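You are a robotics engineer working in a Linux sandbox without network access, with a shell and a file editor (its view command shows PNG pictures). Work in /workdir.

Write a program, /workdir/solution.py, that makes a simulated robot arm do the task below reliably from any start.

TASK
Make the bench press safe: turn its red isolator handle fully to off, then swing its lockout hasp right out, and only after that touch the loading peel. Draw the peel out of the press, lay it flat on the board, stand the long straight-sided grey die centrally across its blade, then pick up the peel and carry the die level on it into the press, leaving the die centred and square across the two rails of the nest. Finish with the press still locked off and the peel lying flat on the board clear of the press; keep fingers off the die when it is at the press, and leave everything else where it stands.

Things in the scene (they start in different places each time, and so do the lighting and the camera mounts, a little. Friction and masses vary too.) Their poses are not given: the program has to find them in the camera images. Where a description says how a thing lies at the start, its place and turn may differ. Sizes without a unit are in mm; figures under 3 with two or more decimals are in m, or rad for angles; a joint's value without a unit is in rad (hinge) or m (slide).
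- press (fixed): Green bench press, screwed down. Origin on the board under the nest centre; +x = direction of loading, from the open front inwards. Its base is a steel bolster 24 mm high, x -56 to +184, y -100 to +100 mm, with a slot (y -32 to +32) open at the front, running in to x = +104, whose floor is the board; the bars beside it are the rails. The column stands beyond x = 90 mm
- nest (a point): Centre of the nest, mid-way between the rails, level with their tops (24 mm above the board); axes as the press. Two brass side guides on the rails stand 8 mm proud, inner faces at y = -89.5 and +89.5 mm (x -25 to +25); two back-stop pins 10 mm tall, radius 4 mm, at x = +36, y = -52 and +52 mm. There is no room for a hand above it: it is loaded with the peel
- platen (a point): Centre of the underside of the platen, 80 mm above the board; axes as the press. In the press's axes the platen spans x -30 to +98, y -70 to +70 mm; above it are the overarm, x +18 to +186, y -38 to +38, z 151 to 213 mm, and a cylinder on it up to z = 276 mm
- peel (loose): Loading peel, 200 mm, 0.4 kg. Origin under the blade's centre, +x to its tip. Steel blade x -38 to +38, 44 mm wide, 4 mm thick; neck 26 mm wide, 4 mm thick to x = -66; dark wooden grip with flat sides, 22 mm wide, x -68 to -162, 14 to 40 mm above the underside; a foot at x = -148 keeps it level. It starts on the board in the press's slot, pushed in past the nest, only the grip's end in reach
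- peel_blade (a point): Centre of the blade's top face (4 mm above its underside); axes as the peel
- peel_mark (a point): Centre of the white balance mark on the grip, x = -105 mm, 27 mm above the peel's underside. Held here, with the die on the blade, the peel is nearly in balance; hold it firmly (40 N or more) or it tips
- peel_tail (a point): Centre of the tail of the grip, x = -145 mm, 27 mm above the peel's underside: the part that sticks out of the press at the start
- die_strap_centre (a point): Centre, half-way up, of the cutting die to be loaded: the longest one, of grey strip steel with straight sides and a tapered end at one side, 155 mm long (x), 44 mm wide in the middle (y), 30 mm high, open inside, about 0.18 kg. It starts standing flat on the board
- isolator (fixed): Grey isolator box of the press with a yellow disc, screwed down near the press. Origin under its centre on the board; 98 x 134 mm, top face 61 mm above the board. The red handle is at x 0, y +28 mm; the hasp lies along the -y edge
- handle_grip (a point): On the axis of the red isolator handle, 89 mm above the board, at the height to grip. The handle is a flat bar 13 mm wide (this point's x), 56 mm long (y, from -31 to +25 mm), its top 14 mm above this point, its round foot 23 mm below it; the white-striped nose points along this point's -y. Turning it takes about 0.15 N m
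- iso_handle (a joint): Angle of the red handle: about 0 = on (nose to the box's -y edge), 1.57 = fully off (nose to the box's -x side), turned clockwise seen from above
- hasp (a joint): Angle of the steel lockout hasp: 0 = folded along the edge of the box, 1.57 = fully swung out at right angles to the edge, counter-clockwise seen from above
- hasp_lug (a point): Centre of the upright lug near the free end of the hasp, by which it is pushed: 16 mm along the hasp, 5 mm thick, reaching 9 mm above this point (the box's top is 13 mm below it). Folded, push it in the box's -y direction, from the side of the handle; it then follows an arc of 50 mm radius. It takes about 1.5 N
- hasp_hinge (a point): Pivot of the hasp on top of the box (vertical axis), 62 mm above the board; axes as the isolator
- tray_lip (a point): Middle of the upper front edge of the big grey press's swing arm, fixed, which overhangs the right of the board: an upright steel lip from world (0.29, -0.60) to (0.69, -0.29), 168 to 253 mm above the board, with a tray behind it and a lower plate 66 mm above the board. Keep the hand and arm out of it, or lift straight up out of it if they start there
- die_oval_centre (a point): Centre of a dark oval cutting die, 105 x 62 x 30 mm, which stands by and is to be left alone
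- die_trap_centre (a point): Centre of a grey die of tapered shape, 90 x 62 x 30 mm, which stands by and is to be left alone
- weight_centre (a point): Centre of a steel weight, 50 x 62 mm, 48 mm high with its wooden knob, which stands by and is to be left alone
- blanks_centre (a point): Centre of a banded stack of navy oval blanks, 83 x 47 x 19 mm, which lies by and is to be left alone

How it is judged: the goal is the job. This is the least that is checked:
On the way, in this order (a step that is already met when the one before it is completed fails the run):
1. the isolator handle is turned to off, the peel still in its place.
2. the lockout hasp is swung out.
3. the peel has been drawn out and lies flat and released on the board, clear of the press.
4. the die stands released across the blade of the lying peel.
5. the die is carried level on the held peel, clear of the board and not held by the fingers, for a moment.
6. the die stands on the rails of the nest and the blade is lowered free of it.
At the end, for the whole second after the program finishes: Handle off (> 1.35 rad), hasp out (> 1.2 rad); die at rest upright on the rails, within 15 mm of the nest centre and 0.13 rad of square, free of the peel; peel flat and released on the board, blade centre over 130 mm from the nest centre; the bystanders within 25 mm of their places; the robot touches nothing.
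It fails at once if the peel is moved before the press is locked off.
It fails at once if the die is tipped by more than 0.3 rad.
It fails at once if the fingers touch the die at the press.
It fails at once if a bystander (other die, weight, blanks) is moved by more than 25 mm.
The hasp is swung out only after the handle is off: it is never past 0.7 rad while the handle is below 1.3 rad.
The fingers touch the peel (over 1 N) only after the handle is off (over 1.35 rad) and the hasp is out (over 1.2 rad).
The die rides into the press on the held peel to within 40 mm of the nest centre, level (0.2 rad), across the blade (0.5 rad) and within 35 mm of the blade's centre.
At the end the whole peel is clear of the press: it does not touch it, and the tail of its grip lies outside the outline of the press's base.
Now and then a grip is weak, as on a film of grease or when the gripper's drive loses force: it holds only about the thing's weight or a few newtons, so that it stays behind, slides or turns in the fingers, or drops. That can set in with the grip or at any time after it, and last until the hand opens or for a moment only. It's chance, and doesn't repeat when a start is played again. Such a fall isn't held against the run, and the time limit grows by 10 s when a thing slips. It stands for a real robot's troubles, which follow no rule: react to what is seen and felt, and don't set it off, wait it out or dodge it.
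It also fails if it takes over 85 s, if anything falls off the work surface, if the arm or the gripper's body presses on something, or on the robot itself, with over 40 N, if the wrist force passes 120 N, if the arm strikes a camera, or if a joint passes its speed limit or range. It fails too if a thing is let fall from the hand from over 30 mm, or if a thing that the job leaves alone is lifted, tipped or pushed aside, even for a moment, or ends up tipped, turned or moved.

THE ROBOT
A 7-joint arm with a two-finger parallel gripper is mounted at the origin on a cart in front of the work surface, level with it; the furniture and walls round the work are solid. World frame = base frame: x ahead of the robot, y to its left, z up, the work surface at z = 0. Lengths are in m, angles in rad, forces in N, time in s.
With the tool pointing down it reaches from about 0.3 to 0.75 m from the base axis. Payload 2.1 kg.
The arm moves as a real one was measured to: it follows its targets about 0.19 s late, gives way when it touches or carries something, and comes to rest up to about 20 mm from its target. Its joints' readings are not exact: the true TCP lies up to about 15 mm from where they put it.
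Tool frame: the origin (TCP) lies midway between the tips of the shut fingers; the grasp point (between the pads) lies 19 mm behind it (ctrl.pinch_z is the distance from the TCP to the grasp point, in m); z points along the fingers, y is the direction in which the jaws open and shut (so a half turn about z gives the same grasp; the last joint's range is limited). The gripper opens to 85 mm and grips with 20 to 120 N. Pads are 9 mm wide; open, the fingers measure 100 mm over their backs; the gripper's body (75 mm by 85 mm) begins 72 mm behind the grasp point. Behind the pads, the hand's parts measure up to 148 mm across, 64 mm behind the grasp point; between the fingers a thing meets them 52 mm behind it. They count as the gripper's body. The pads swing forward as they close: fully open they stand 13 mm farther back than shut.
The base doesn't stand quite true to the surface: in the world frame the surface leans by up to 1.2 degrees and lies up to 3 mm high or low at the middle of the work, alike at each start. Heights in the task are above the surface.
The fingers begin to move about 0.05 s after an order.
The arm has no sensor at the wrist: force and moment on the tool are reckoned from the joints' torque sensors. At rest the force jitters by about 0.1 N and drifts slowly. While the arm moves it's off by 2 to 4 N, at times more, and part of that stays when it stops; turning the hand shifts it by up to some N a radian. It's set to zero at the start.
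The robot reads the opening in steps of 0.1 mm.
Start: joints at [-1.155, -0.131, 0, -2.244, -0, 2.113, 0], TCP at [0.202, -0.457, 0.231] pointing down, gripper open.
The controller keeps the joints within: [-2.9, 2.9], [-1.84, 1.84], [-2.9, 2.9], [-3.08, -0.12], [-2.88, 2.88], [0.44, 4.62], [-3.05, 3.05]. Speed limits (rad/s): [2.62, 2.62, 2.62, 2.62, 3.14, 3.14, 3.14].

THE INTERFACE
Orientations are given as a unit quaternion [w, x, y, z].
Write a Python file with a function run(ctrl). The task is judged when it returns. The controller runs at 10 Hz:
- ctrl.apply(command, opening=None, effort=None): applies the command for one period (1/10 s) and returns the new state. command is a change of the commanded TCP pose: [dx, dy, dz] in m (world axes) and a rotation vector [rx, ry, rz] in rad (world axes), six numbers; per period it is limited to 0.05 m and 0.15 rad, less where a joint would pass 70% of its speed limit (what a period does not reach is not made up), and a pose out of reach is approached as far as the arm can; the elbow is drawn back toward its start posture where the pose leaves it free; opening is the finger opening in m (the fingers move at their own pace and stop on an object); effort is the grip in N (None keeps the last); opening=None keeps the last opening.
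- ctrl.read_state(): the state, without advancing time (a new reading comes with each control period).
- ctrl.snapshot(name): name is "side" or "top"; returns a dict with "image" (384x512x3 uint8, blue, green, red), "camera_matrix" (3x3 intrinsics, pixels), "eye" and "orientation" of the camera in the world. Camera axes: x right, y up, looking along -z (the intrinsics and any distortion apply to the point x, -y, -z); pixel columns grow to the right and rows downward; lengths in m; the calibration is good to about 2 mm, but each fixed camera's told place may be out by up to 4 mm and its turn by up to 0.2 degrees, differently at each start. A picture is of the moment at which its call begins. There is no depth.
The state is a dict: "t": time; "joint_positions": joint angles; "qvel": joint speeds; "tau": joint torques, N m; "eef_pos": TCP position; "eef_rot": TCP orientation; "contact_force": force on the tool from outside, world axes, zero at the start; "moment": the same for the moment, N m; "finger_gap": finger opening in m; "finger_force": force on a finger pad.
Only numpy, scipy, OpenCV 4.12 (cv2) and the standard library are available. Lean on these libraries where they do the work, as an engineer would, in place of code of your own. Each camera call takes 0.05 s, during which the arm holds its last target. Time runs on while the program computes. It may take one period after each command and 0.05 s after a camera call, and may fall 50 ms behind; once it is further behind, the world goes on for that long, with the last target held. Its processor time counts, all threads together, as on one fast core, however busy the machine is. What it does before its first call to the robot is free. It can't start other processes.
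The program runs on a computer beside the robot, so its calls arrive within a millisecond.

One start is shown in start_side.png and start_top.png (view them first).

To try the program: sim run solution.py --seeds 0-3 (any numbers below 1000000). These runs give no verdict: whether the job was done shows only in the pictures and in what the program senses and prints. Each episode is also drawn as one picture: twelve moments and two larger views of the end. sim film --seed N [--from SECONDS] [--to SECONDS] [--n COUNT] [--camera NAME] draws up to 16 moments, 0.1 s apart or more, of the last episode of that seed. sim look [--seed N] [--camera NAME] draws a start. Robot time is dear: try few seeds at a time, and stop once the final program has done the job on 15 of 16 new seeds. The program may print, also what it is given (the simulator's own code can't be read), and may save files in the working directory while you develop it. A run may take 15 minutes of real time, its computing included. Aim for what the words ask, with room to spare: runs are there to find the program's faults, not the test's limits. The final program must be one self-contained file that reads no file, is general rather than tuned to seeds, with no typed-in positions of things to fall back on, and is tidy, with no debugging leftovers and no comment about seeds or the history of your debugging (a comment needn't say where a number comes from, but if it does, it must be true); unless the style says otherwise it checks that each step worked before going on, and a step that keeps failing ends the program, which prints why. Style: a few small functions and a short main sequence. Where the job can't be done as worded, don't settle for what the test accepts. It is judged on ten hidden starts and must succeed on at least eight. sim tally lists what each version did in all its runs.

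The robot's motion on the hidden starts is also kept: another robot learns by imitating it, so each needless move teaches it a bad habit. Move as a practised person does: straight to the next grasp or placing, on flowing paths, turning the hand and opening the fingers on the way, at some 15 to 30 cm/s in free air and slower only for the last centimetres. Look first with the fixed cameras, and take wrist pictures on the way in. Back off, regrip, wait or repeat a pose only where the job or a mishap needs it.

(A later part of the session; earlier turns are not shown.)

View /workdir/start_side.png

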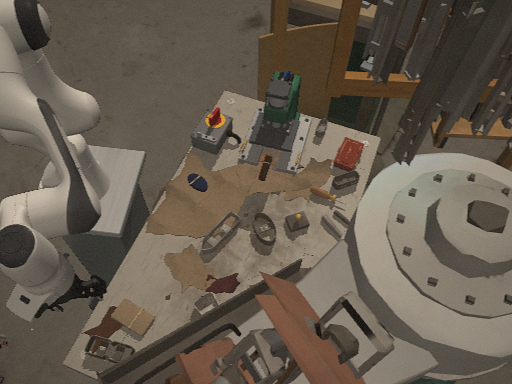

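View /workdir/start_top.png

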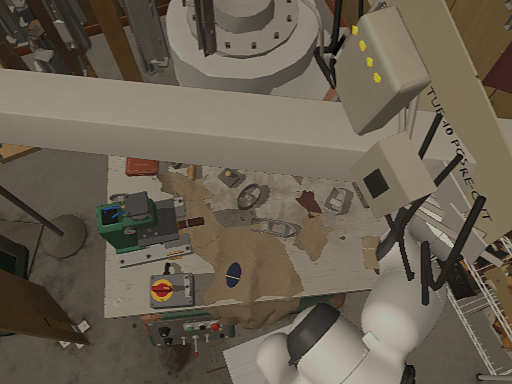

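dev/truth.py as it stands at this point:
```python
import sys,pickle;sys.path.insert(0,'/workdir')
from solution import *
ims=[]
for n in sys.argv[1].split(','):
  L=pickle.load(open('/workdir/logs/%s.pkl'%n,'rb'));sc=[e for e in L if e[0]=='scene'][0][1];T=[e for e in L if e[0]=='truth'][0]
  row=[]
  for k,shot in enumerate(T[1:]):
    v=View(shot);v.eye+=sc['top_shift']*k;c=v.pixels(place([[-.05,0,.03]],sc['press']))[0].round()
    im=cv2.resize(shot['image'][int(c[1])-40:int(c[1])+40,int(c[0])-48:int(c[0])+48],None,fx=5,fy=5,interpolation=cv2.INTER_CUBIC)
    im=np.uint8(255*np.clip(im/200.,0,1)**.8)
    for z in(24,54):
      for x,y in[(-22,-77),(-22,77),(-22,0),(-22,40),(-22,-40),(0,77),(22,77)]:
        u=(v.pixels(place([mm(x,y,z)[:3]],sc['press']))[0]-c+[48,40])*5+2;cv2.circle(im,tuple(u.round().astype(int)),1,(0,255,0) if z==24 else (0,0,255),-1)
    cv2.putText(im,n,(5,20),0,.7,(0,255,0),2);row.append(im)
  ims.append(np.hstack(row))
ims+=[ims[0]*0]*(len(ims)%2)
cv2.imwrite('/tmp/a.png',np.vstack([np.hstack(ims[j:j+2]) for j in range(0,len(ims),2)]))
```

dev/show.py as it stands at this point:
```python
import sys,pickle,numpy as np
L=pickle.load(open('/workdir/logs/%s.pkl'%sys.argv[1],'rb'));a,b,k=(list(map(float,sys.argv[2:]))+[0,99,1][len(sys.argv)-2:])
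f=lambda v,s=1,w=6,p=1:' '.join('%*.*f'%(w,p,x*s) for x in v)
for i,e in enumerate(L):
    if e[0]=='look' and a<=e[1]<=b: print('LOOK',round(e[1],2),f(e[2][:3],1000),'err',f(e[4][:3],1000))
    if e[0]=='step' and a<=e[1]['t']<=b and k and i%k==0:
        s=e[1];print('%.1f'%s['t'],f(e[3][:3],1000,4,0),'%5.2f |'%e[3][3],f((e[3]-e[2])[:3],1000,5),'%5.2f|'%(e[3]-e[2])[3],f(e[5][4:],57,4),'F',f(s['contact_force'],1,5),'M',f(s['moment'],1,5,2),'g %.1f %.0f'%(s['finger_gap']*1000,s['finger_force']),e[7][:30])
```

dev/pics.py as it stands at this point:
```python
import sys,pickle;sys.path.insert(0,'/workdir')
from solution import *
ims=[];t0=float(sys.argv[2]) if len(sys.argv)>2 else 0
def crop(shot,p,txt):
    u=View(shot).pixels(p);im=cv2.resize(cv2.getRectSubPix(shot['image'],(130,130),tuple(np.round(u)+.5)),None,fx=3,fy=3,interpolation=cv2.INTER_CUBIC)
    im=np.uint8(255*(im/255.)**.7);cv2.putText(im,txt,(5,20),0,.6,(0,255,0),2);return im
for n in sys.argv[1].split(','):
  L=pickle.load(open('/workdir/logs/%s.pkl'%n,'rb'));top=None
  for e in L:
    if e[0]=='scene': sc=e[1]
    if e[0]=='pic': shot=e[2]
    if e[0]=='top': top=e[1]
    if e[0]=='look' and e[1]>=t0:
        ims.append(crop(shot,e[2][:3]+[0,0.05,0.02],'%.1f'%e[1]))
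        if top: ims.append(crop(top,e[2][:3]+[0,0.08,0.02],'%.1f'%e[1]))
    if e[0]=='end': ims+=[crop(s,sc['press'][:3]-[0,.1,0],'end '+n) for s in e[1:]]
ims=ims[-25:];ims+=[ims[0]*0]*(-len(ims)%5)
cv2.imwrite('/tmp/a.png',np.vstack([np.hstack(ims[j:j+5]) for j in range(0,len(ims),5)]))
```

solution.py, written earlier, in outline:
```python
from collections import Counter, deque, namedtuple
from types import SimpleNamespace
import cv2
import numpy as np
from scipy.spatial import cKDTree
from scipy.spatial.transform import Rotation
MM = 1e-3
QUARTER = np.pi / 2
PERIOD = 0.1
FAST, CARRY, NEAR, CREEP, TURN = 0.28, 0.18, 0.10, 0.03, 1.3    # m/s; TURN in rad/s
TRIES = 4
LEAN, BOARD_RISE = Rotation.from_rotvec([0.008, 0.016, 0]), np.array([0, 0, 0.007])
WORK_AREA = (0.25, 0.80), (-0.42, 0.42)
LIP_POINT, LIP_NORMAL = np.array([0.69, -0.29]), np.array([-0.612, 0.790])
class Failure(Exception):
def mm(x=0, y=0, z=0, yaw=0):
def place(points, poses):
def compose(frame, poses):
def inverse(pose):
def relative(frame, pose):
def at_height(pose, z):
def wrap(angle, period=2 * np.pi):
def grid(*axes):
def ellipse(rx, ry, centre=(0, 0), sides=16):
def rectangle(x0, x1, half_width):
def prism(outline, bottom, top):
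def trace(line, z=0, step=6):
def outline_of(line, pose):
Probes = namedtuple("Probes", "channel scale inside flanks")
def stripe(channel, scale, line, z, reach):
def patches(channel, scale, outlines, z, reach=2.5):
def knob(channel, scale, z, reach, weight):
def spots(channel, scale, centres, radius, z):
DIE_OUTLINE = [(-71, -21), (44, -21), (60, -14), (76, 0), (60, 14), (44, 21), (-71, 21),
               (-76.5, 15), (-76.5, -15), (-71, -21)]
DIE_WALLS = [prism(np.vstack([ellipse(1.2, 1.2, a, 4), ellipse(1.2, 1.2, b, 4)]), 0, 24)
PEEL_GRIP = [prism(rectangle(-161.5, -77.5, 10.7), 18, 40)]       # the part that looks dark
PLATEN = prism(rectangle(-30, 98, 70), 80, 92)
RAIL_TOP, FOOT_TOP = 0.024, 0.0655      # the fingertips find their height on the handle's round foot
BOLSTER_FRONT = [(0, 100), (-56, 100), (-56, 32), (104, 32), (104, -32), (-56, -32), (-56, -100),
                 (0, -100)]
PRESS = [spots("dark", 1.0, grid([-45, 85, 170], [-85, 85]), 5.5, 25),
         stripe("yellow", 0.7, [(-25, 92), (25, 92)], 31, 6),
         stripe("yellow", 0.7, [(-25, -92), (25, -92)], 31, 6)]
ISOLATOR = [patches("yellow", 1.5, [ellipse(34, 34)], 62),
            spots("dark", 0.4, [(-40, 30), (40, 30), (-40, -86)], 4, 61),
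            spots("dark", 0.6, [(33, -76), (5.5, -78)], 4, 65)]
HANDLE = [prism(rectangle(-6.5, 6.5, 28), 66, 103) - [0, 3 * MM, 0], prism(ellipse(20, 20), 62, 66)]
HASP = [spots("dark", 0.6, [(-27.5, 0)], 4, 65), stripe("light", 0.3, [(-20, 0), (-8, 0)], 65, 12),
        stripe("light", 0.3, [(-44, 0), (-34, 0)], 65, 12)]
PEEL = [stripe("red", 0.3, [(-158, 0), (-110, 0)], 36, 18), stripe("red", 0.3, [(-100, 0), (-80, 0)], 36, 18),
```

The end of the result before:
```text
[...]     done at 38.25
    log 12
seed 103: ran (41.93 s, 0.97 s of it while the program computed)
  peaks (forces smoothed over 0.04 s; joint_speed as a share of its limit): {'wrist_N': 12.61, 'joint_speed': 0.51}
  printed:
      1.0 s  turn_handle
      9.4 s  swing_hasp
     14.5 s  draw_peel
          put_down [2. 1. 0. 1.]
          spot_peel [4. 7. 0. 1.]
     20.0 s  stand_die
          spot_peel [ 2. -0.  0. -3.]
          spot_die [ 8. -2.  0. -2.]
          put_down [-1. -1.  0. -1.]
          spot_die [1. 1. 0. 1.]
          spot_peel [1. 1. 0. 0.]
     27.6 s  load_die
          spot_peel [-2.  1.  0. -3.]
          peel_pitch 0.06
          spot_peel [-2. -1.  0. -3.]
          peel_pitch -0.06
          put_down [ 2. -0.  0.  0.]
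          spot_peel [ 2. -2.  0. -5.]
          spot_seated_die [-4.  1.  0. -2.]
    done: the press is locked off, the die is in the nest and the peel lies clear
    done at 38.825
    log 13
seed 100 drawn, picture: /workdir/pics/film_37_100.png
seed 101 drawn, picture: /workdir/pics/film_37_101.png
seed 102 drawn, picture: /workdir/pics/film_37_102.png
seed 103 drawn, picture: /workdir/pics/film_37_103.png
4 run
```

```bash
cd /workdir && python3 dev/truth.py 12,13,14,15; python3 dev/show.py 15 14.6 23 2
```

View /tmp/a.png

View /workdir/pics/film_37_100.png

```text
14.6  563  131  101  1.43 | -31.4   2.9  -4.3 -0.01| -1.0 -0.4 F  -0.6   5.8   1.0 M  0.29  0.05  0.11 g 46.0 0 move<swing_hasp
LOOK 14.7  579.9  125.3  100.2 err  -10.0   -6.3   -6.6
14.8  591  122  102  1.44 |  -2.8  -6.0   6.5 -0.00| -1.1  0.2 F  -2.3   6.3   0.0 M  0.33  0.14  0.10 g 46.0 0 move<descend<pick_up<draw_peel
15.1  593  126  102  1.44 |  -0.6  -2.5  26.9  0.00| -0.8  0.3 F  -1.4   5.0   0.9 M  0.26  0.12  0.10 g 46.0 0 move<descend<pick_up<draw_peel
15.2  590  130   92  1.45 |  -4.1   1.8  36.2  0.00| -0.6  1.1 F   0.3   5.0   2.2 M  0.23 -0.02  0.16 g 46.0 0 move<descend<pick_up<draw_peel
15.4  590  129   70  1.44 |  -3.5   1.4  33.7  0.00| -0.4  1.1 F   0.5   4.9   3.7 M  0.15 -0.13  0.13 g 46.0 0 move<descend<pick_up<draw_peel
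15.7  592  128   47  1.44 |  -2.1  -0.5  29.9  0.00| -0.3  0.8 F   0.9   5.8   3.0 M  0.22 -0.09  0.17 g 46.0 0 move<descend<pick_up<draw_peel
15.8  593  127   28  1.44 |  -1.2  -0.6  20.8  0.00| -0.2  0.5 F   0.6   6.0   3.1 M  0.23 -0.10  0.18 g 46.0 0 move<descend<pick_up<draw_peel
16.1  593  128   14  1.44 |  -0.8   0.1   7.4  0.00| -0.1  0.3 F  -0.2   5.1   2.1 M  0.20 -0.00  0.13 g 46.0 0 move<descend<pick_up<draw_peel
16.2  594  129   11  1.44 |  -0.3   0.6   3.7  0.00|  0.1  0.2 F   0.2   5.7   2.7 M  0.20 -0.04  0.16 g 46.0 0 move<descend<pick_up<draw_peel
16.4  595  129   11  1.44 |   0.6   0.8   3.9  0.00|  0.2  0.1 F   1.7   4.9   3.5 M -0.00 -0.48  0.17 g 25.1 0 grip<pick_up<draw_peel
16.6  595  129   11  1.44 |   1.3   0.8   4.5 -0.00|  0.3 -0.0 F   0.6   5.8   3.3 M  0.14  0.00  0.23 g 19.0 89 grip<pick_up<draw_peel
16.9  595  129   11  1.44 |   4.3  17.9 -10.0  0.00|  0.4 -0.0 F   1.5   6.7   1.2 M  0.28 -0.20  0.23 g 19.0 89 move<<genexpr><carry<lay_peel_
17.1  591  124   12  1.44 |   5.8  47.1  -9.6  0.00|  0.4  0.3 F   0.6   7.8  -1.8 M  0.37 -0.07  0.20 g 19.0 88 move<<genexpr><carry<lay_peel_
17.2  585  101   15  1.43 |   6.0  59.4  -6.7  0.01|  0.4  0.6 F   0.6   8.8  -3.3 M  0.36  0.01  0.24 g 19.0 88 move<<genexpr><carry<lay_peel_
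17.4  581   64   17  1.43 |   8.5  56.2  -4.4  0.01|  0.4  0.5 F   0.6   7.2  -1.6 M  0.17 -0.08  0.22 g 19.0 88 move<<genexpr><carry<lay_peel_
17.6  577   26   18  1.42 |   6.9  35.7  -3.0  0.00|  0.3  0.3 F  -0.1   5.3  -1.6 M  0.01 -0.01  0.15 g 19.0 88 move<<genexpr><carry<lay_peel_
17.9  572   -0   19  1.42 |   1.9   9.3  -2.2 -0.00|  0.2  0.2 F   1.1   5.0  -2.0 M -0.03 -0.07  0.22 g 19.0 88 move<<genexpr><carry<lay_peel_
18.1  569   -8   21  1.42 |   2.2  18.5 -23.8 -0.00|  0.3  0.1 F  -1.0   7.1  -2.3 M  0.17  0.04  0.17 g 19.0 88 move<<genexpr><carry<lay_peel_
18.2  571  -10   31  1.42 |   6.2  33.9 -36.3  0.00|  0.4 -0.7 F   0.4   6.2  -3.4 M  0.18 -0.00  0.16 g 19.0 88 move<<genexpr><carry<lay_peel_
18.4  569  -24   54  1.41 |  39.0  21.7 -13.6  0.09|  0.4 -1.0 F   0.2   6.6  -4.0 M  0.20  0.01  0.17 g 18.9 88 move<<genexpr><carry<lay_peel_
18.6  551  -43   72  1.38 |  55.6   5.2   4.6  0.16|  0.4 -0.8 F   1.7   6.0  -2.4 M  0.09 -0.07  0.20 g 18.9 88 move<<genexpr><carry<lay_peel_
18.9  514  -49   73  1.31 |  52.1   1.7   5.9  0.19|  0.4  0.6 F   1.4   5.0  -2.6 M  0.03 -0.02  0.19 g 18.9 88 move<<genexpr><carry<lay_peel_
19.1  476  -47   69  1.21 |  48.6   5.6   1.4  0.19|  0.3  1.4 F   3.1   4.7  -2.6 M  0.05 -0.16  0.19 g 18.9 88 move<<genexpr><carry<lay_peel_
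19.2  445  -47   67  1.11 |  17.7   5.5  -0.9  0.09|  0.1  1.1 F   2.7   6.1  -1.5 M  0.10 -0.07  0.21 g 18.9 88 move<<genexpr><carry<lay_peel_
19.4  427  -50   66  1.04 |   0.1   2.7   7.7  0.02|  0.1  0.4 F   1.1   5.9  -2.2 M  0.11  0.09  0.18 g 18.9 88 move<descend<touch_down<put_do
19.6  427  -52   63  1.02 |   0.4   0.1  24.4  0.00|  0.0 -0.4 F   1.7   6.6  -0.4 M  0.12 -0.03  0.15 g 18.9 88 move<descend<touch_down<put_do
19.9  431  -54   52  1.02 |   3.5  -1.5  32.4  0.00| -0.2 -0.8 F   1.1   4.7  -0.2 M  0.02  0.01  0.12 g 18.9 88 move<descend<touch_down<put_do
20.1  429  -55   31  1.02 |   2.1  -2.6  11.6  0.00| -0.5 -0.3 F   0.7   5.8  -2.0 M  0.10  0.07  0.09 g 18.9 88 move<descend<touch_down<put_do
20.2  426  -55   18  1.02 |  -0.7  -2.4   1.0  0.00| -0.5  0.2 F   1.6   4.3  -3.2 M  0.08  0.02  0.12 g 18.9 88 move<touch_down<put_down<g<lay
20.4  427  -54   17  1.02 |  -0.2  -2.0   5.6  0.01| -0.5  0.2 F   0.0   5.9  -2.4 M  0.15  0.08  0.10 g 18.9 88 move<touch_down<put_down<g<lay
20.6  428  -54   17  1.02 |   1.3  -1.4  11.2  0.00| -0.4 -0.1 F  -0.5   5.4  -1.3 M  0.08  0.11  0.04 g 18.9 88 move<touch_down<put_down<g<lay
20.9  429  -53   14  1.02 |   1.8  -0.5  10.3 -0.00| -0.2 -0.2 F   2.0   3.9  -1.9 M  0.04 -0.03  0.15 g 18.9 88 move<touch_down<put_down<g<lay
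21.1  429  -53    9  1.01 |   2.3  -0.2   6.0 -0.01| -0.1 -0.3 F   0.8   5.2   1.0 M  0.34 -0.10  0.13 g 18.9 89 move<touch_down<put_down<g<lay
21.2  430  -52    9  1.01 |   2.8  -0.1   5.9 -0.01| -0.1 -0.4 F   0.2   4.7   1.2 M  0.26  0.05  0.17 g 18.9 89 move<touch_down<put_down<g<lay
21.4  430  -52    9  1.01 |   2.8  -0.0   5.9 -0.01| -0.1 -0.4 F   0.2   4.9   2.4 M  0.27  0.10  0.16 g 19.0 89 move<touch_down<put_down<g<lay
21.6  430  -52    9  1.01 |   2.8  -0.0   5.9 -0.01| -0.0 -0.4 F  -0.1   4.7   4.1 M  0.25  0.18  0.16 g 19.0 89 move<touch_down<put_down<g<lay
21.9  430  -52    9  1.01 |  -0.3   0.2  -0.5  0.00| -0.0 -0.3 F   1.4   5.3   1.6 M  0.23 -0.06  0.14 g 25.0 0 release<let_go<put_down<g<lay_
22.1  432  -52   10  1.01 |   1.8   0.1 -18.3  0.00| -0.0 -0.5 F   1.9   5.5   0.5 M  0.28 -0.06  0.13 g 44.0 0 move<rise<let_go<put_down<g<la
22.2  432  -52   17  1.01 |   2.0   0.3 -48.4  0.00|  0.1 -0.5 F   1.5   5.4  -1.7 M  0.31 -0.00  0.14 g 44.0 0 move<rise<let_go<put_down<g<la
22.4  430  -51   41  1.01 |  -0.1   1.4 -23.9 -0.00|  0.4 -0.2 F   2.0   4.3  -0.6 M  0.24 -0.04  0.12 g 44.0 0 move<rise<let_go<put_down<g<la
LOOK 22.55  429.8  -50.5   56.1 err   -7.6   -3.9   -6.6
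22.7  433  -48   70  1.01 |  -6.8   4.4   5.3  0.13|  0.6 -0.8 F   0.6   6.2   0.6 M  0.35  0.07  0.13 g 49.9 0 move<pick_up<stand_die
22.9  433  -49   70  0.96 | -25.8   2.5   5.0  0.35|  0.6 -0.7 F   0.0   6.4   1.5 M  0.30  0.07  0.12 g 68.0 0 move<pick_up<stand_die
```

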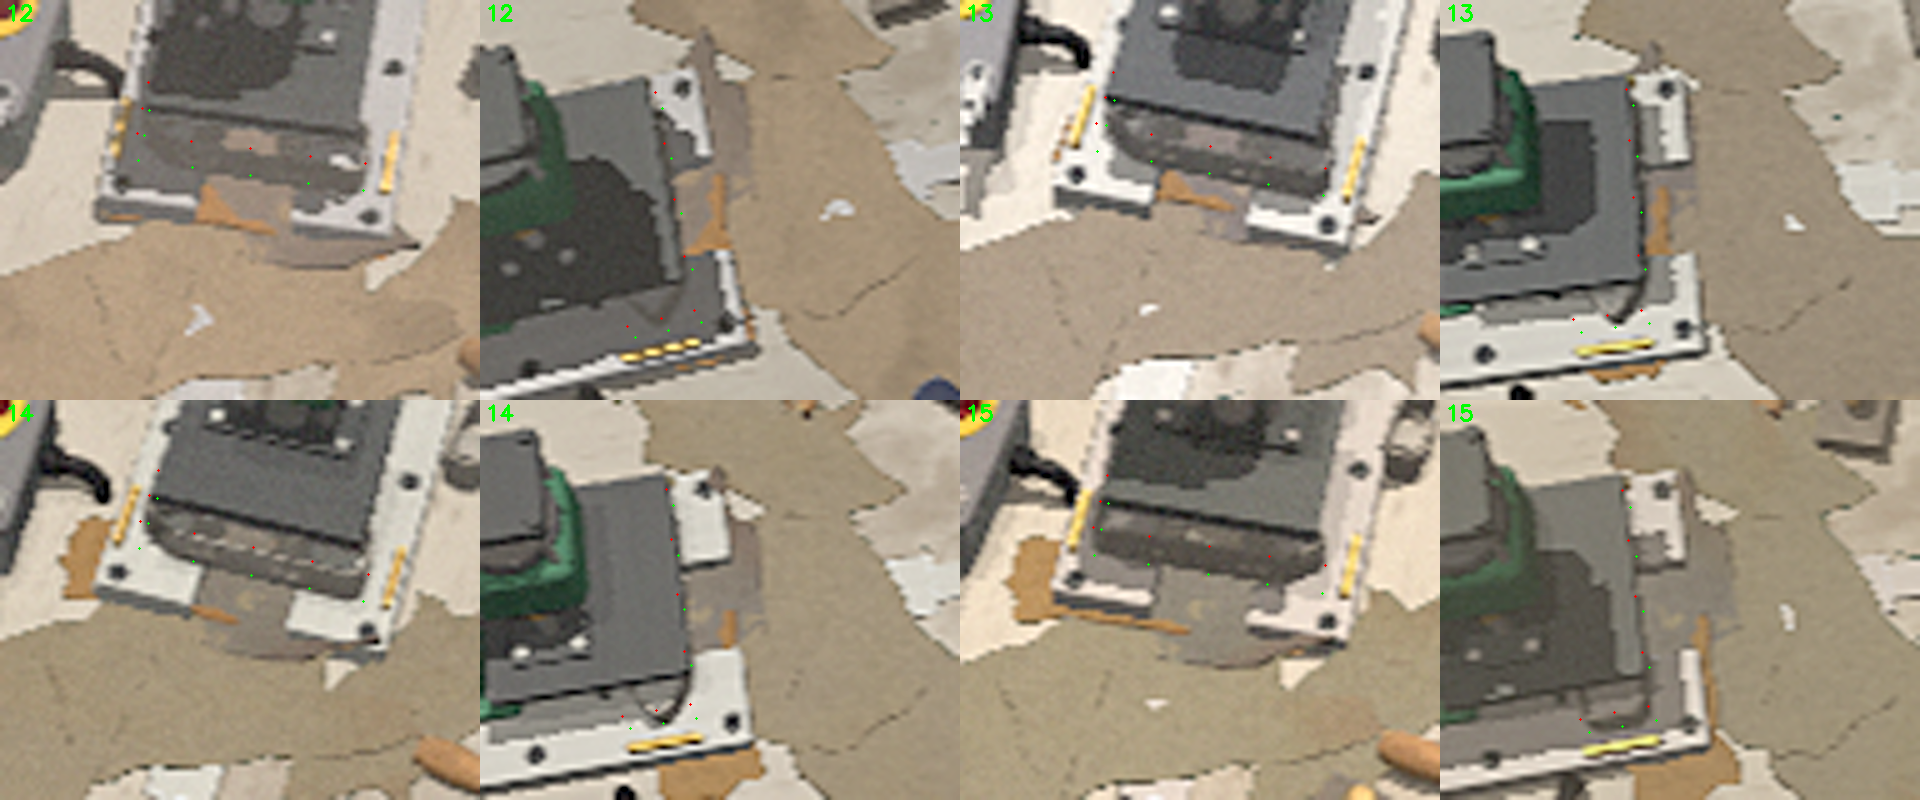

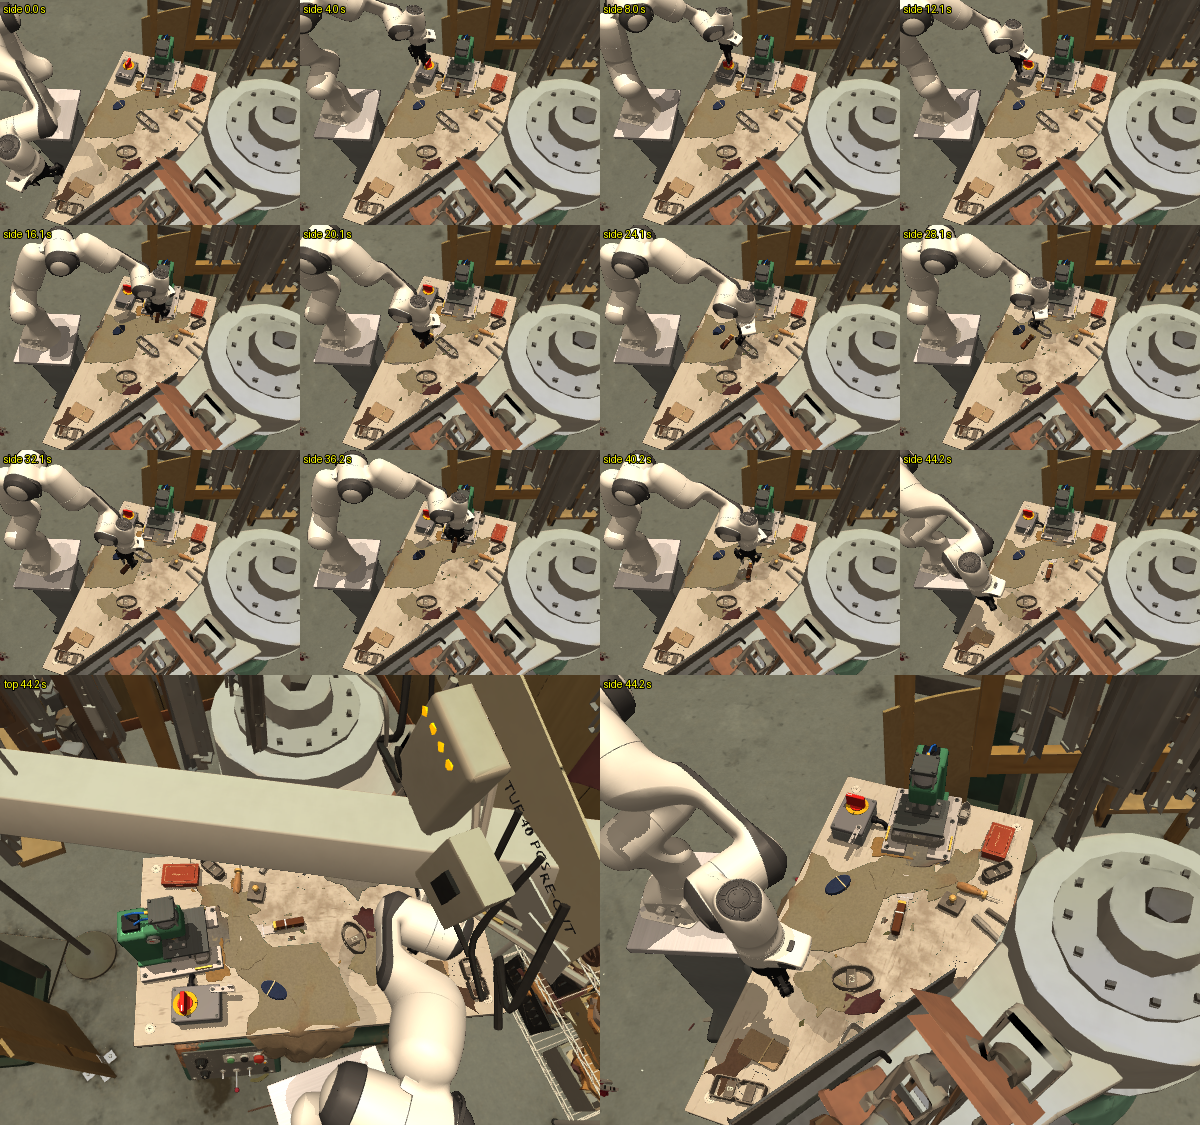

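```bash
cd /workdir && for n in 12 13; do python3 dev/show.py $n 0 40 0; python3 dev/show.py $n 20 25.5 2; done; python3 dev/pics.py 12,13 19
```

View /tmp/a.png

```text
LOOK 3.94  367.1  231.2  146.0 err   -3.3  -19.1    0.0
LOOK 4.39  379.8  285.8  138.6 err   -3.5  -20.4    0.0
LOOK 10.24  364.2  252.7  114.4 err   -5.5  -13.5   -6.3
LOOK 14.79  553.6  121.4  100.1 err   -6.5  -12.5   -6.3
LOOK 20.14  543.1  -90.6   47.9 err   -7.0   -7.7   -6.3
LOOK 20.99  630.8 -135.5   58.3 err   -7.4   -7.6   -6.3
LOOK 24.64  553.1   41.2   62.9 err   -7.7   -8.6   -6.3
LOOK 27.14  559.1   50.1   55.9 err   -8.0   -9.2   -6.3
LOOK 28.69  541.4  -49.9   61.8 err   -7.1   -8.7   -6.3
LOOK 31.44  545.7  -28.0   43.7 err   -7.9   -9.2   -6.3
LOOK 33.09  562.9   99.7   43.6 err   -7.8  -11.3   -6.3
LOOK 37.04  555.4  -55.5   46.9 err   -7.5   -8.3   -6.3
LOOK 37.99  416.8  -55.2  120.9 err   -6.7   -7.5   -6.3
20.0  545  -91   35  1.51 |   4.2  -0.7 -30.0  0.01| -0.1 -1.0 F   1.9  -0.9  -2.6 M -0.12  0.03 -0.04 g 44.0 0 move<rise<let_go<put_down<g<la
LOOK 20.14  543.1  -90.6   47.9 err   -7.0   -7.7   -6.3
20.3  541  -85   66  1.51 | -23.2  16.1   0.7 -0.08|  0.1 -0.8 F   0.4   0.2  -0.3 M -0.08  0.07 -0.01 g 49.9 0 move<pick_up<stand_die
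20.5  547  -89   72  1.53 | -65.3  34.7   6.6 -0.24| -0.1 -0.9 F  -1.7   1.4  -0.4 M -0.00  0.18  0.01 g 68.0 0 move<pick_up<stand_die
20.7  580 -106   66  1.64 | -57.2  29.5   1.4 -0.22| -0.3 -0.7 F  -1.1   2.2   0.0 M  0.00  0.10 -0.00 g 68.0 0 move<pick_up<stand_die
20.9  619 -128   60  1.77 | -17.5   7.0  -5.2 -0.09| -0.2 -0.1 F  -0.3  -0.3   0.6 M -0.09 -0.00  0.03 g 68.0 0 move<pick_up<stand_die
LOOK 20.99  630.8 -135.5   58.3 err   -7.4   -7.6   -6.3
21.1  637 -139   60  1.85 |   0.2  -3.4   4.8 -0.01|  0.0  0.3 F   0.6   2.2  -0.4 M -0.06 -0.01 -0.04 g 68.0 0 move<descend<pick_up<stand_die
21.3  639 -136   61  1.86 |   1.8  -0.3  25.7 -0.00|  0.1  0.3 F   0.7  -0.4   0.2 M -0.07  0.00 -0.00 g 68.0 0 move<descend<pick_up<stand_die
21.5  635 -134   50  1.86 |  -1.4   1.7  34.6 -0.00|  0.3  1.0 F   2.3   0.3   2.0 M -0.03 -0.01 -0.06 g 68.0 0 move<descend<pick_up<stand_die
21.7  635 -134   28  1.86 |  -2.0   1.4  22.4 -0.00|  0.2  1.1 F   1.4   0.7   0.7 M -0.03 -0.01 -0.04 g 68.0 0 move<descend<pick_up<stand_die
21.9  635 -134   10  1.86 |  -1.5   1.0   3.6 -0.00|  0.1  0.8 F   1.2   0.3   0.4 M -0.05  0.00 -0.04 g 68.0 0 move<descend<pick_up<stand_die
22.1  637 -135    6  1.86 |   0.7   0.4   0.1  0.00|  0.0  0.4 F   1.2   1.6   2.1 M  0.02 -0.03 -0.05 g 47.1 0 grip<pick_up<stand_die
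22.3  638 -135    8  1.86 |   1.4   0.2   1.7  0.00| -0.0  0.2 F   1.3   0.5  -2.0 M -0.06  0.01 -0.04 g 41.6 63 grip<pick_up<stand_die
22.5  637 -135    8  1.86 |   0.6   0.6 -55.8  0.00|  0.0  0.3 F   2.6   1.4  -3.3 M -0.06 -0.02 -0.08 g 41.6 63 move<<genexpr><carry<stand_die
22.7  640 -135   27  1.86 |   3.3   0.1 -36.9  0.00| -0.1 -0.6 F   1.3   0.4  -3.7 M -0.09 -0.02 -0.04 g 41.6 63 move<<genexpr><carry<stand_die
22.9  640 -136   61  1.86 |   9.4 -12.4  -3.1  0.13| -0.2 -0.9 F   2.1  -0.1  -1.2 M -0.07 -0.02 -0.05 g 41.6 63 move<<genexpr><carry<stand_die
23.1  634 -134   69  1.83 |  14.3 -35.2   5.6  0.35| -0.1 -0.7 F   2.5  -1.3  -1.1 M -0.15 -0.03 -0.02 g 41.6 63 move<<genexpr><carry<stand_die
23.3  621 -118   60  1.66 |  13.1 -44.6  -3.5  0.45|  0.0  0.8 F   2.2  -2.9  -1.5 M -0.14  0.01 -0.02 g 41.6 63 move<<genexpr><carry<stand_die
23.5  612  -89   57  1.42 |  16.2 -40.4  -6.2  0.46| -0.3  1.1 F   2.7  -2.6  -3.4 M -0.10 -0.06 -0.05 g 41.6 63 move<<genexpr><carry<stand_die
23.7  604  -61   61  1.16 |  19.4 -36.8  -2.7  0.45| -0.5  0.5 F   1.0  -0.5  -2.7 M  0.00 -0.03 -0.04 g 41.6 63 move<<genexpr><carry<stand_die
23.9  592  -40   64  0.89 |  19.4 -39.8   0.4  0.45| -0.6  0.1 F   2.0  -2.0  -2.4 M -0.05 -0.01 -0.05 g 41.6 63 move<<genexpr><carry<stand_die
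24.1  580  -18   64  0.63 |  18.4 -43.1   0.6  0.44| -0.6 -0.0 F   1.0  -1.1  -2.1 M -0.01  0.01 -0.04 g 41.6 63 move<<genexpr><carry<stand_die
24.3  568    6   63  0.37 |  18.2 -43.2  -0.3  0.44| -0.6 -0.1 F   0.1  -2.4  -1.4 M  0.00  0.01 -0.05 g 41.6 63 move<<genexpr><carry<stand_die
24.5  557   32   63  0.13 |   7.4 -18.1  -0.7  0.20| -0.7 -0.1 F   0.9  -1.5  -1.6 M  0.07  0.01 -0.07 g 41.6 63 move<<genexpr><carry<stand_die
LOOK 24.64  553.1   41.2   62.9 err   -7.7   -8.6   -6.3
24.8  549   48   63 -0.05 |  -2.0  -1.4   7.8  0.01| -0.6 -0.1 F   1.7  -1.4  -1.9 M  0.07  0.01 -0.07 g 41.6 63 move<descend<touch_down<put_do
25.0  550   47   62 -0.07 |  -3.2  -0.9  24.9 -0.02| -0.3 -0.3 F  -0.9   0.1  -0.4 M  0.07  0.01  0.00 g 41.6 63 move<descend<touch_down<put_do
25.2  552   45   52 -0.08 |  -3.5  -1.7  32.5 -0.04| -0.4 -0.5 F   0.6   0.6   0.6 M  0.06 -0.04  0.01 g 41.6 63 move<descend<touch_down<put_do
25.4  551   44   31 -0.07 |  -4.1  -2.5  11.3 -0.03| -0.4 -0.2 F   0.3   0.5  -0.6 M  0.08 -0.05 -0.00 g 41.6 63 move<descend<touch_down<put_do
LOOK 3.87  367.2  238.2  145.9 err  -11.7   -0.0    0.0
LOOK 4.22  371.8  298.1  137.9 err  -11.5   -1.0    0.0
LOOK 10.07  367.0  255.5  113.2 err  -14.0    5.9   -6.2
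LOOK 14.52  541.2  117.9   99.9 err  -11.7    5.7   -6.2
LOOK 19.97  503.5  -84.2   59.2 err  -13.6    7.6   -6.2
LOOK 20.82  543.7 -195.6   60.7 err  -12.7    8.1   -6.2
LOOK 24.67  534.0   40.3   62.8 err  -14.5    7.6   -6.2
LOOK 27.62  545.2   52.6   55.8 err  -13.5    6.9   -6.2
LOOK 29.17  508.1  -40.5   65.0 err  -13.2    7.2   -6.2
LOOK 31.82  523.5  -22.4   42.6 err  -13.2    7.0   -6.2
LOOK 33.47  552.3  101.6   42.4 err  -13.4    6.1   -6.2
LOOK 37.62  532.7  -52.9   45.6 err  -13.4    7.2   -6.2
LOOK 38.57  394.8  -40.3  120.9 err  -13.4    8.0   -6.2
20.2  500  -84   72  1.32 | -20.4  48.9   7.3 -0.18|  0.1 -0.7 F  -3.7   0.7  -1.8 M -0.01  1.15  0.14 g 64.9 0 move<pick_up<stand_die
20.4  506 -103   67  1.38 | -35.9  79.0   1.6 -0.29| -0.1 -0.5 F  -4.6   4.4  -0.7 M  0.68  1.06  0.64 g 68.0 0 move<pick_up<stand_die
20.6  526 -149   62  1.54 | -25.6  57.0  -2.8 -0.23| -0.4 -0.4 F  -3.5   3.8  -0.5 M  0.64  0.83  0.73 g 68.0 0 move<pick_up<stand_die
20.8  544 -196   61  1.68 |  -8.4  10.1  -4.3 -0.09| -0.2 -0.0 F  -4.1   1.4   0.4 M  0.35  0.85  0.73 g 68.0 0 move<pick_up<stand_die
LOOK 20.82  543.7 -195.6   60.7 err  -12.7    8.1   -6.2
21.1  553 -211   62  1.75 |   1.0  -4.9  16.7 -0.01|  0.0  0.2 F  -4.9   1.9  -0.6 M  0.30  1.11  0.81 g 68.0 0 move<descend<pick_up<stand_die
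21.3  554 -202   57  1.77 |   2.2   3.6  31.4  0.00|  0.4  0.5 F  -3.6  -0.6   1.0 M -0.21  0.71  0.23 g 68.0 0 move<descend<pick_up<stand_die
21.5  552 -200   40  1.77 |   0.3   5.8  34.2  0.01|  0.5  1.1 F  -4.4   1.1   0.8 M  0.23  0.82  0.58 g 68.0 0 move<descend<pick_up<stand_die
21.7  552 -202   18  1.77 |  -0.2   3.7  11.8  0.00|  0.3  1.0 F  -5.0   0.7   0.6 M  0.15  0.85  0.56 g 68.0 0 move<descend<pick_up<stand_die
21.9  552 -205    6  1.77 |  -0.1   1.0  -0.0  0.00|  0.1  0.7 F  -6.6   1.9  -0.3 M  0.38  1.26  0.91 g 68.0 0 move<descend<pick_up<stand_die
22.1  554 -206    6  1.77 |   1.5  -0.7  -0.0 -0.00| -0.0  0.4 F  -5.2   1.4  -0.4 M  0.20  1.20  0.78 g 47.1 0 grip<pick_up<stand_die
22.3  554 -207    8  1.77 |   2.1  -1.1   1.8 -0.00| -0.1  0.2 F  -5.0   0.7  -2.2 M  0.01  1.08  0.55 g 41.6 62 grip<pick_up<stand_die
22.5  553 -207    8  1.77 |   0.6   0.7 -56.0  0.00| -0.1  0.3 F  -5.5   0.7  -2.9 M  0.02  1.16  0.61 g 41.6 62 move<<genexpr><carry<stand_die
22.7  555 -208   27  1.77 |   2.5  -0.3 -37.0  0.00| -0.3 -0.5 F  -5.0   1.7  -4.8 M -0.01  1.31  0.65 g 41.6 63 move<<genexpr><carry<stand_die
22.9  555 -208   60  1.77 |   4.0 -16.7  -3.3  0.13| -0.3 -0.8 F  -4.5   0.4  -2.2 M -0.17  1.16  0.45 g 41.6 63 move<<genexpr><carry<stand_die
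23.1  551 -203   70  1.73 |   2.2 -44.4   5.9  0.34| -0.1 -0.8 F  -2.4  -0.1  -2.3 M -0.21  0.71  0.25 g 41.6 63 move<<genexpr><carry<stand_die
23.3  545 -182   61  1.57 |  -1.4 -55.8  -3.2  0.43|  0.4  0.5 F  -4.8   0.2  -2.8 M -0.00  1.02  0.47 g 41.6 63 move<<genexpr><carry<stand_die
23.5  546 -144   57  1.33 |   1.7 -50.1  -6.4  0.45|  0.3  1.0 F  -3.4   0.4  -2.5 M -0.02  0.79  0.12 g 41.6 63 move<<genexpr><carry<stand_die
23.7  547 -109   61  1.08 |   5.1 -47.5  -3.2  0.44| -0.1  0.6 F  -2.4   0.0  -3.6 M -0.04  0.82 -0.07 g 41.6 63 move<<genexpr><carry<stand_die
23.9  544  -81   63  0.82 |   4.5 -51.7  -0.3  0.44| -0.4  0.2 F  -3.5   0.9  -0.6 M  0.16  0.63 -0.05 g 41.6 63 move<<genexpr><carry<stand_die
24.1  540  -52   64  0.56 |   3.1 -55.7   0.1  0.43| -0.6  0.0 F  -2.1   0.5  -2.0 M  0.22  0.51 -0.09 g 41.6 63 move<<genexpr><carry<stand_die
24.3  538  -20   63  0.30 |   2.9 -55.8  -0.6  0.43| -0.7 -0.0 F  -2.2   0.1  -2.3 M  0.14  0.49 -0.23 g 41.6 63 move<<genexpr><carry<stand_die
24.5  536   13   63  0.05 |   2.2 -38.8  -1.0  0.30| -0.7 -0.0 F  -1.3   0.7  -2.2 M  0.32  0.24 -0.09 g 41.6 63 move<<genexpr><carry<stand_die
24.7  534   40   63 -0.15 |   0.5 -11.5  -0.9  0.11| -0.8 -0.1 F  -0.3   0.2  -2.4 M  0.14  0.10 -0.07 g 41.6 63 move<<genexpr><carry<stand_die
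LOOK 24.67  534.0   40.3   62.8 err  -14.5    7.6   -6.2
24.9  532   49   63 -0.25 |  -4.9  -2.3  16.9  0.01| -0.8 -0.1 F  -1.1   0.7  -1.1 M  0.11  0.16 -0.13 g 41.6 63 move<descend<touch_down<put_do
25.1  534   47   60 -0.26 |  -6.2  -3.3  31.3  0.00| -0.6 -0.4 F  -1.8   2.0   1.1 M  0.11  0.31 -0.26 g 41.6 63 move<descend<touch_down<put_do
25.3  535   46   42 -0.27 |  -6.7  -4.6  22.6 -0.01| -0.5 -0.4 F  -0.9   2.2  -1.2 M  0.48  0.18 -0.14 g 41.6 63 move<descend<touch_down<put_do
```

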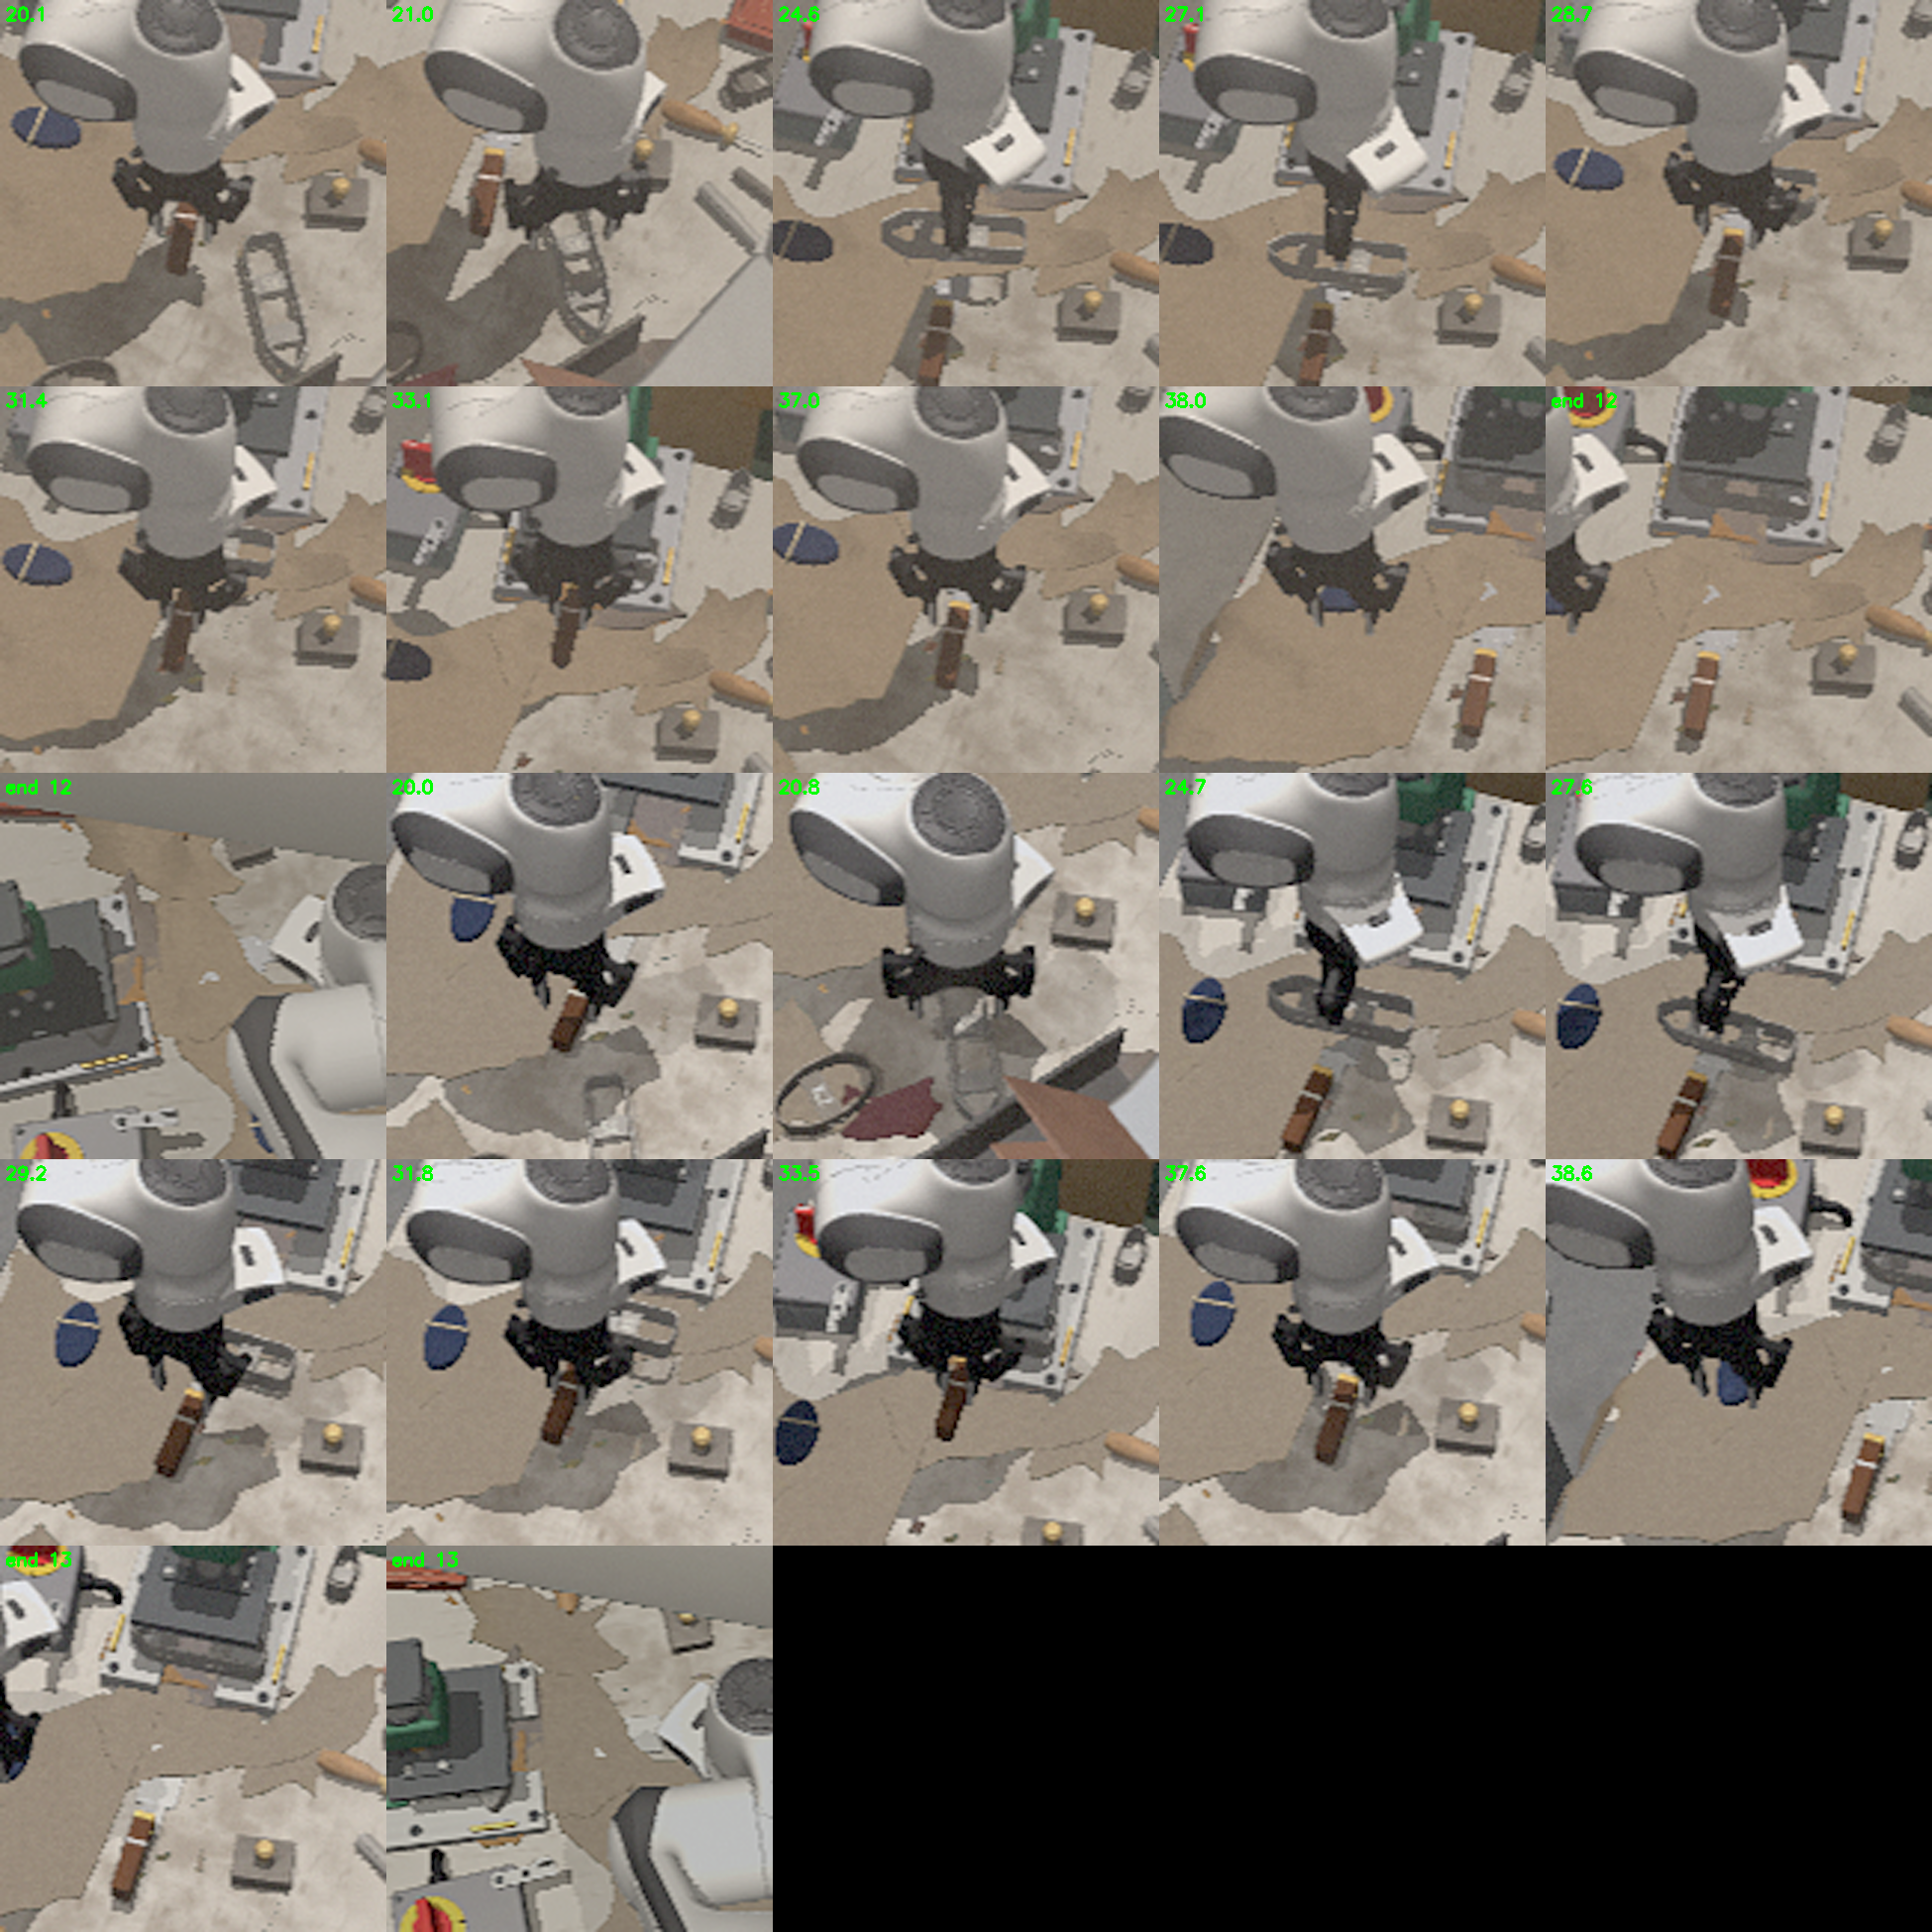

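```bash
cd /workdir && cat > dev/t9.py <<'EOF'
import sys,pickle,time;sys.path.insert(0,'/workdir')
from solution import *
np.set_printoptions(suppress=True,linewidth=200,precision=2)
u=lambda p: None if p is None else (p*[1000,1000,0,100])[[0,1,3]].round()
for n in range(0,int(sys.argv[1])):
  L=pickle.load(open('/workdir/logs/%s.pkl'%n,'rb'));sc=[e for e in L if e[0]=='scene'][0][1]
  P=[e for e in L if e[0]=='pic']; side,top=View(P[0][2]),View(P[1][2]); top.eye+=sc['top_shift']
  d=sc['die']; a=spot_die(side,d); b=spot_die(top,d); inh=None;zc=None
  for e in L:
    if e[0]=='pic': shot=e[2];st=e[3]
    if e[0]=='step':
        if 'grip<pick_up<stand_die' in e[7]: held=relative(d,e[3]);held[1]=0;held[3]=np.round(held[3]/np.pi)*np.pi
        if 'touch_down<put_down' in e[7] and 'stand_die' in e[7] and zc is None: zz=compose(e[3],inverse(held))[2]
    if e[0]=='look' and st['finger_force']>30 and st['finger_gap']>.03 and inh is None:
        ex=compose(e[2]+e[4]-e[3],inverse(held)); s=spot_die(View(shot),ex); inh=relative(ex,s) if s is not None else np.zeros(4)
  print(n,u(d),'side',u(None if a is None else a-d),'top',u(None if b is None else b-d),'inhand',u(inh),'along y',round(inh[0]*np.sin(d[3])*1000),'landz',round(zz*1000,1),'shift',sc['top_shift']*1000, side.eye)
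EOF
python3 dev/t9.py 16
```

```text
0 [ 555. -239.  -18.] side [1. 0. 2.] top [-3.  0. -1.] inhand [ 2. -3. -2.] along y 0 landz 3.1 shift [-5.25  3.25  0.  ] [ 0.6  -0.74  1.29]
1 [ 521. -214.  191.] side [-0. -0.  0.] top [ 1. -0. -0.] inhand [-3.  4. -1.] along y -2 landz 5.2 shift [ 3.25 -1.75  0.  ] [ 0.6  -0.75  1.3 ]
2 [ 521. -214.  191.] side [-1. -0. -0.] top [-0.  0. -1.] inhand [-4.  1. -2.] along y -4 landz 4.1 shift [ 3.22 -1.95  0.  ] [ 0.6  -0.75  1.3 ]
3 [623. -99. -69.] side [1. 2. 0.] top [-2.  0. -1.] inhand [2. 2. 1.] along y -1 landz 1.9 shift [-0.94  3.42  0.  ] [ 0.62 -0.74  1.31]
4 [501. -89. 288.] side [ 2. -1. -1.] top [2. 5. 0.] inhand [-3. -1.  2.] along y -1 landz 4.2 shift [0.07 4.52 0.  ] [ 0.63 -0.75  1.3 ]
5 [ 388. -278.  273.] side [-1. -1. -2.] top [ 1.  1. -0.] inhand [-2. -0. -1.] along y -1 landz 4.8 shift [3.98 4.09 0.  ] [ 0.6  -0.75  1.31]
6 [ 652. -170.  -11.] side [ 1. -1.  2.] top [-2.  3.  2.] inhand [3. 1. 1.] along y 0 landz 2.8 shift [3.57 0.25 0.  ] [ 0.61 -0.73  1.31]
7 [ 523. -255.  242.] side [ 1. -1.  1.] top [-3. -2. -8.] inhand [-2. -0.  2.] along y -1 landz 3.2 shift [-3.44 -0.66  0.  ] [ 0.6  -0.76  1.28]
8 [ 633. -210. -213.] side [-2. -1. -1.] top [ 1. -1. -3.] inhand [ 3. -3. -3.] along y -2 landz 3.1 shift [ 4.56 -1.76  0.  ] [ 0.63 -0.75  1.31]
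9 [ 455. -221. -279.] side [0. 0. 0.] top [0. 0. 0.] inhand [-2.  0. -2.] along y 1 landz 5.0 shift [ 1.69 -7.35  0.  ] [ 0.61 -0.76  1.31]
10 [ 416. -241.   -0.] side [ 0.  0. -1.] top [-0.  0.  2.] inhand [2. 0. 0.] along y 0 landz 4.5 shift [-0.14 -2.51  0.  ] [ 0.63 -0.76  1.31]
11 [ 399. -286.  216.] side [-0.  1.  0.] top [ 1. -1.  0.] inhand [-8.  1. -9.] along y -6 landz 5.1 shift [ 1.24 -8.82  0.  ] [ 0.63 -0.73  1.29]
12 [ 637. -135. -128.] side [ 2. -3.  0.] top None inhand [ 9. -2. -4.] along y -9 landz 2.5 shift [-3.16 -6.96  0.  ] [ 0.63 -0.76  1.31]
13 [ 552. -206. -137.] side [ 0. -4.  2.] top [ 1.  1. -0.] inhand [ 8. -2. -2.] along y -8 landz 3.1 shift [-6.53  1.03  0.  ] [ 0.62 -0.74  1.29]
14 [ 585. -251.  271.] side [-1. -2. -4.] top [ 0.  2. -1.] inhand [-1.  1. -5.] along y 0 landz 2.5 shift [ 1.05 -3.68  0.  ] [ 0.63 -0.75  1.29]
15 [554. -48. -70.] side [ 0.  1. -0.] top [-0. -0.  0.] inhand [ 2.  4. -0.] along y -1 landz 2.5 shift [0.13 2.76 0.  ] [ 0.61 -0.74  1.28]
```

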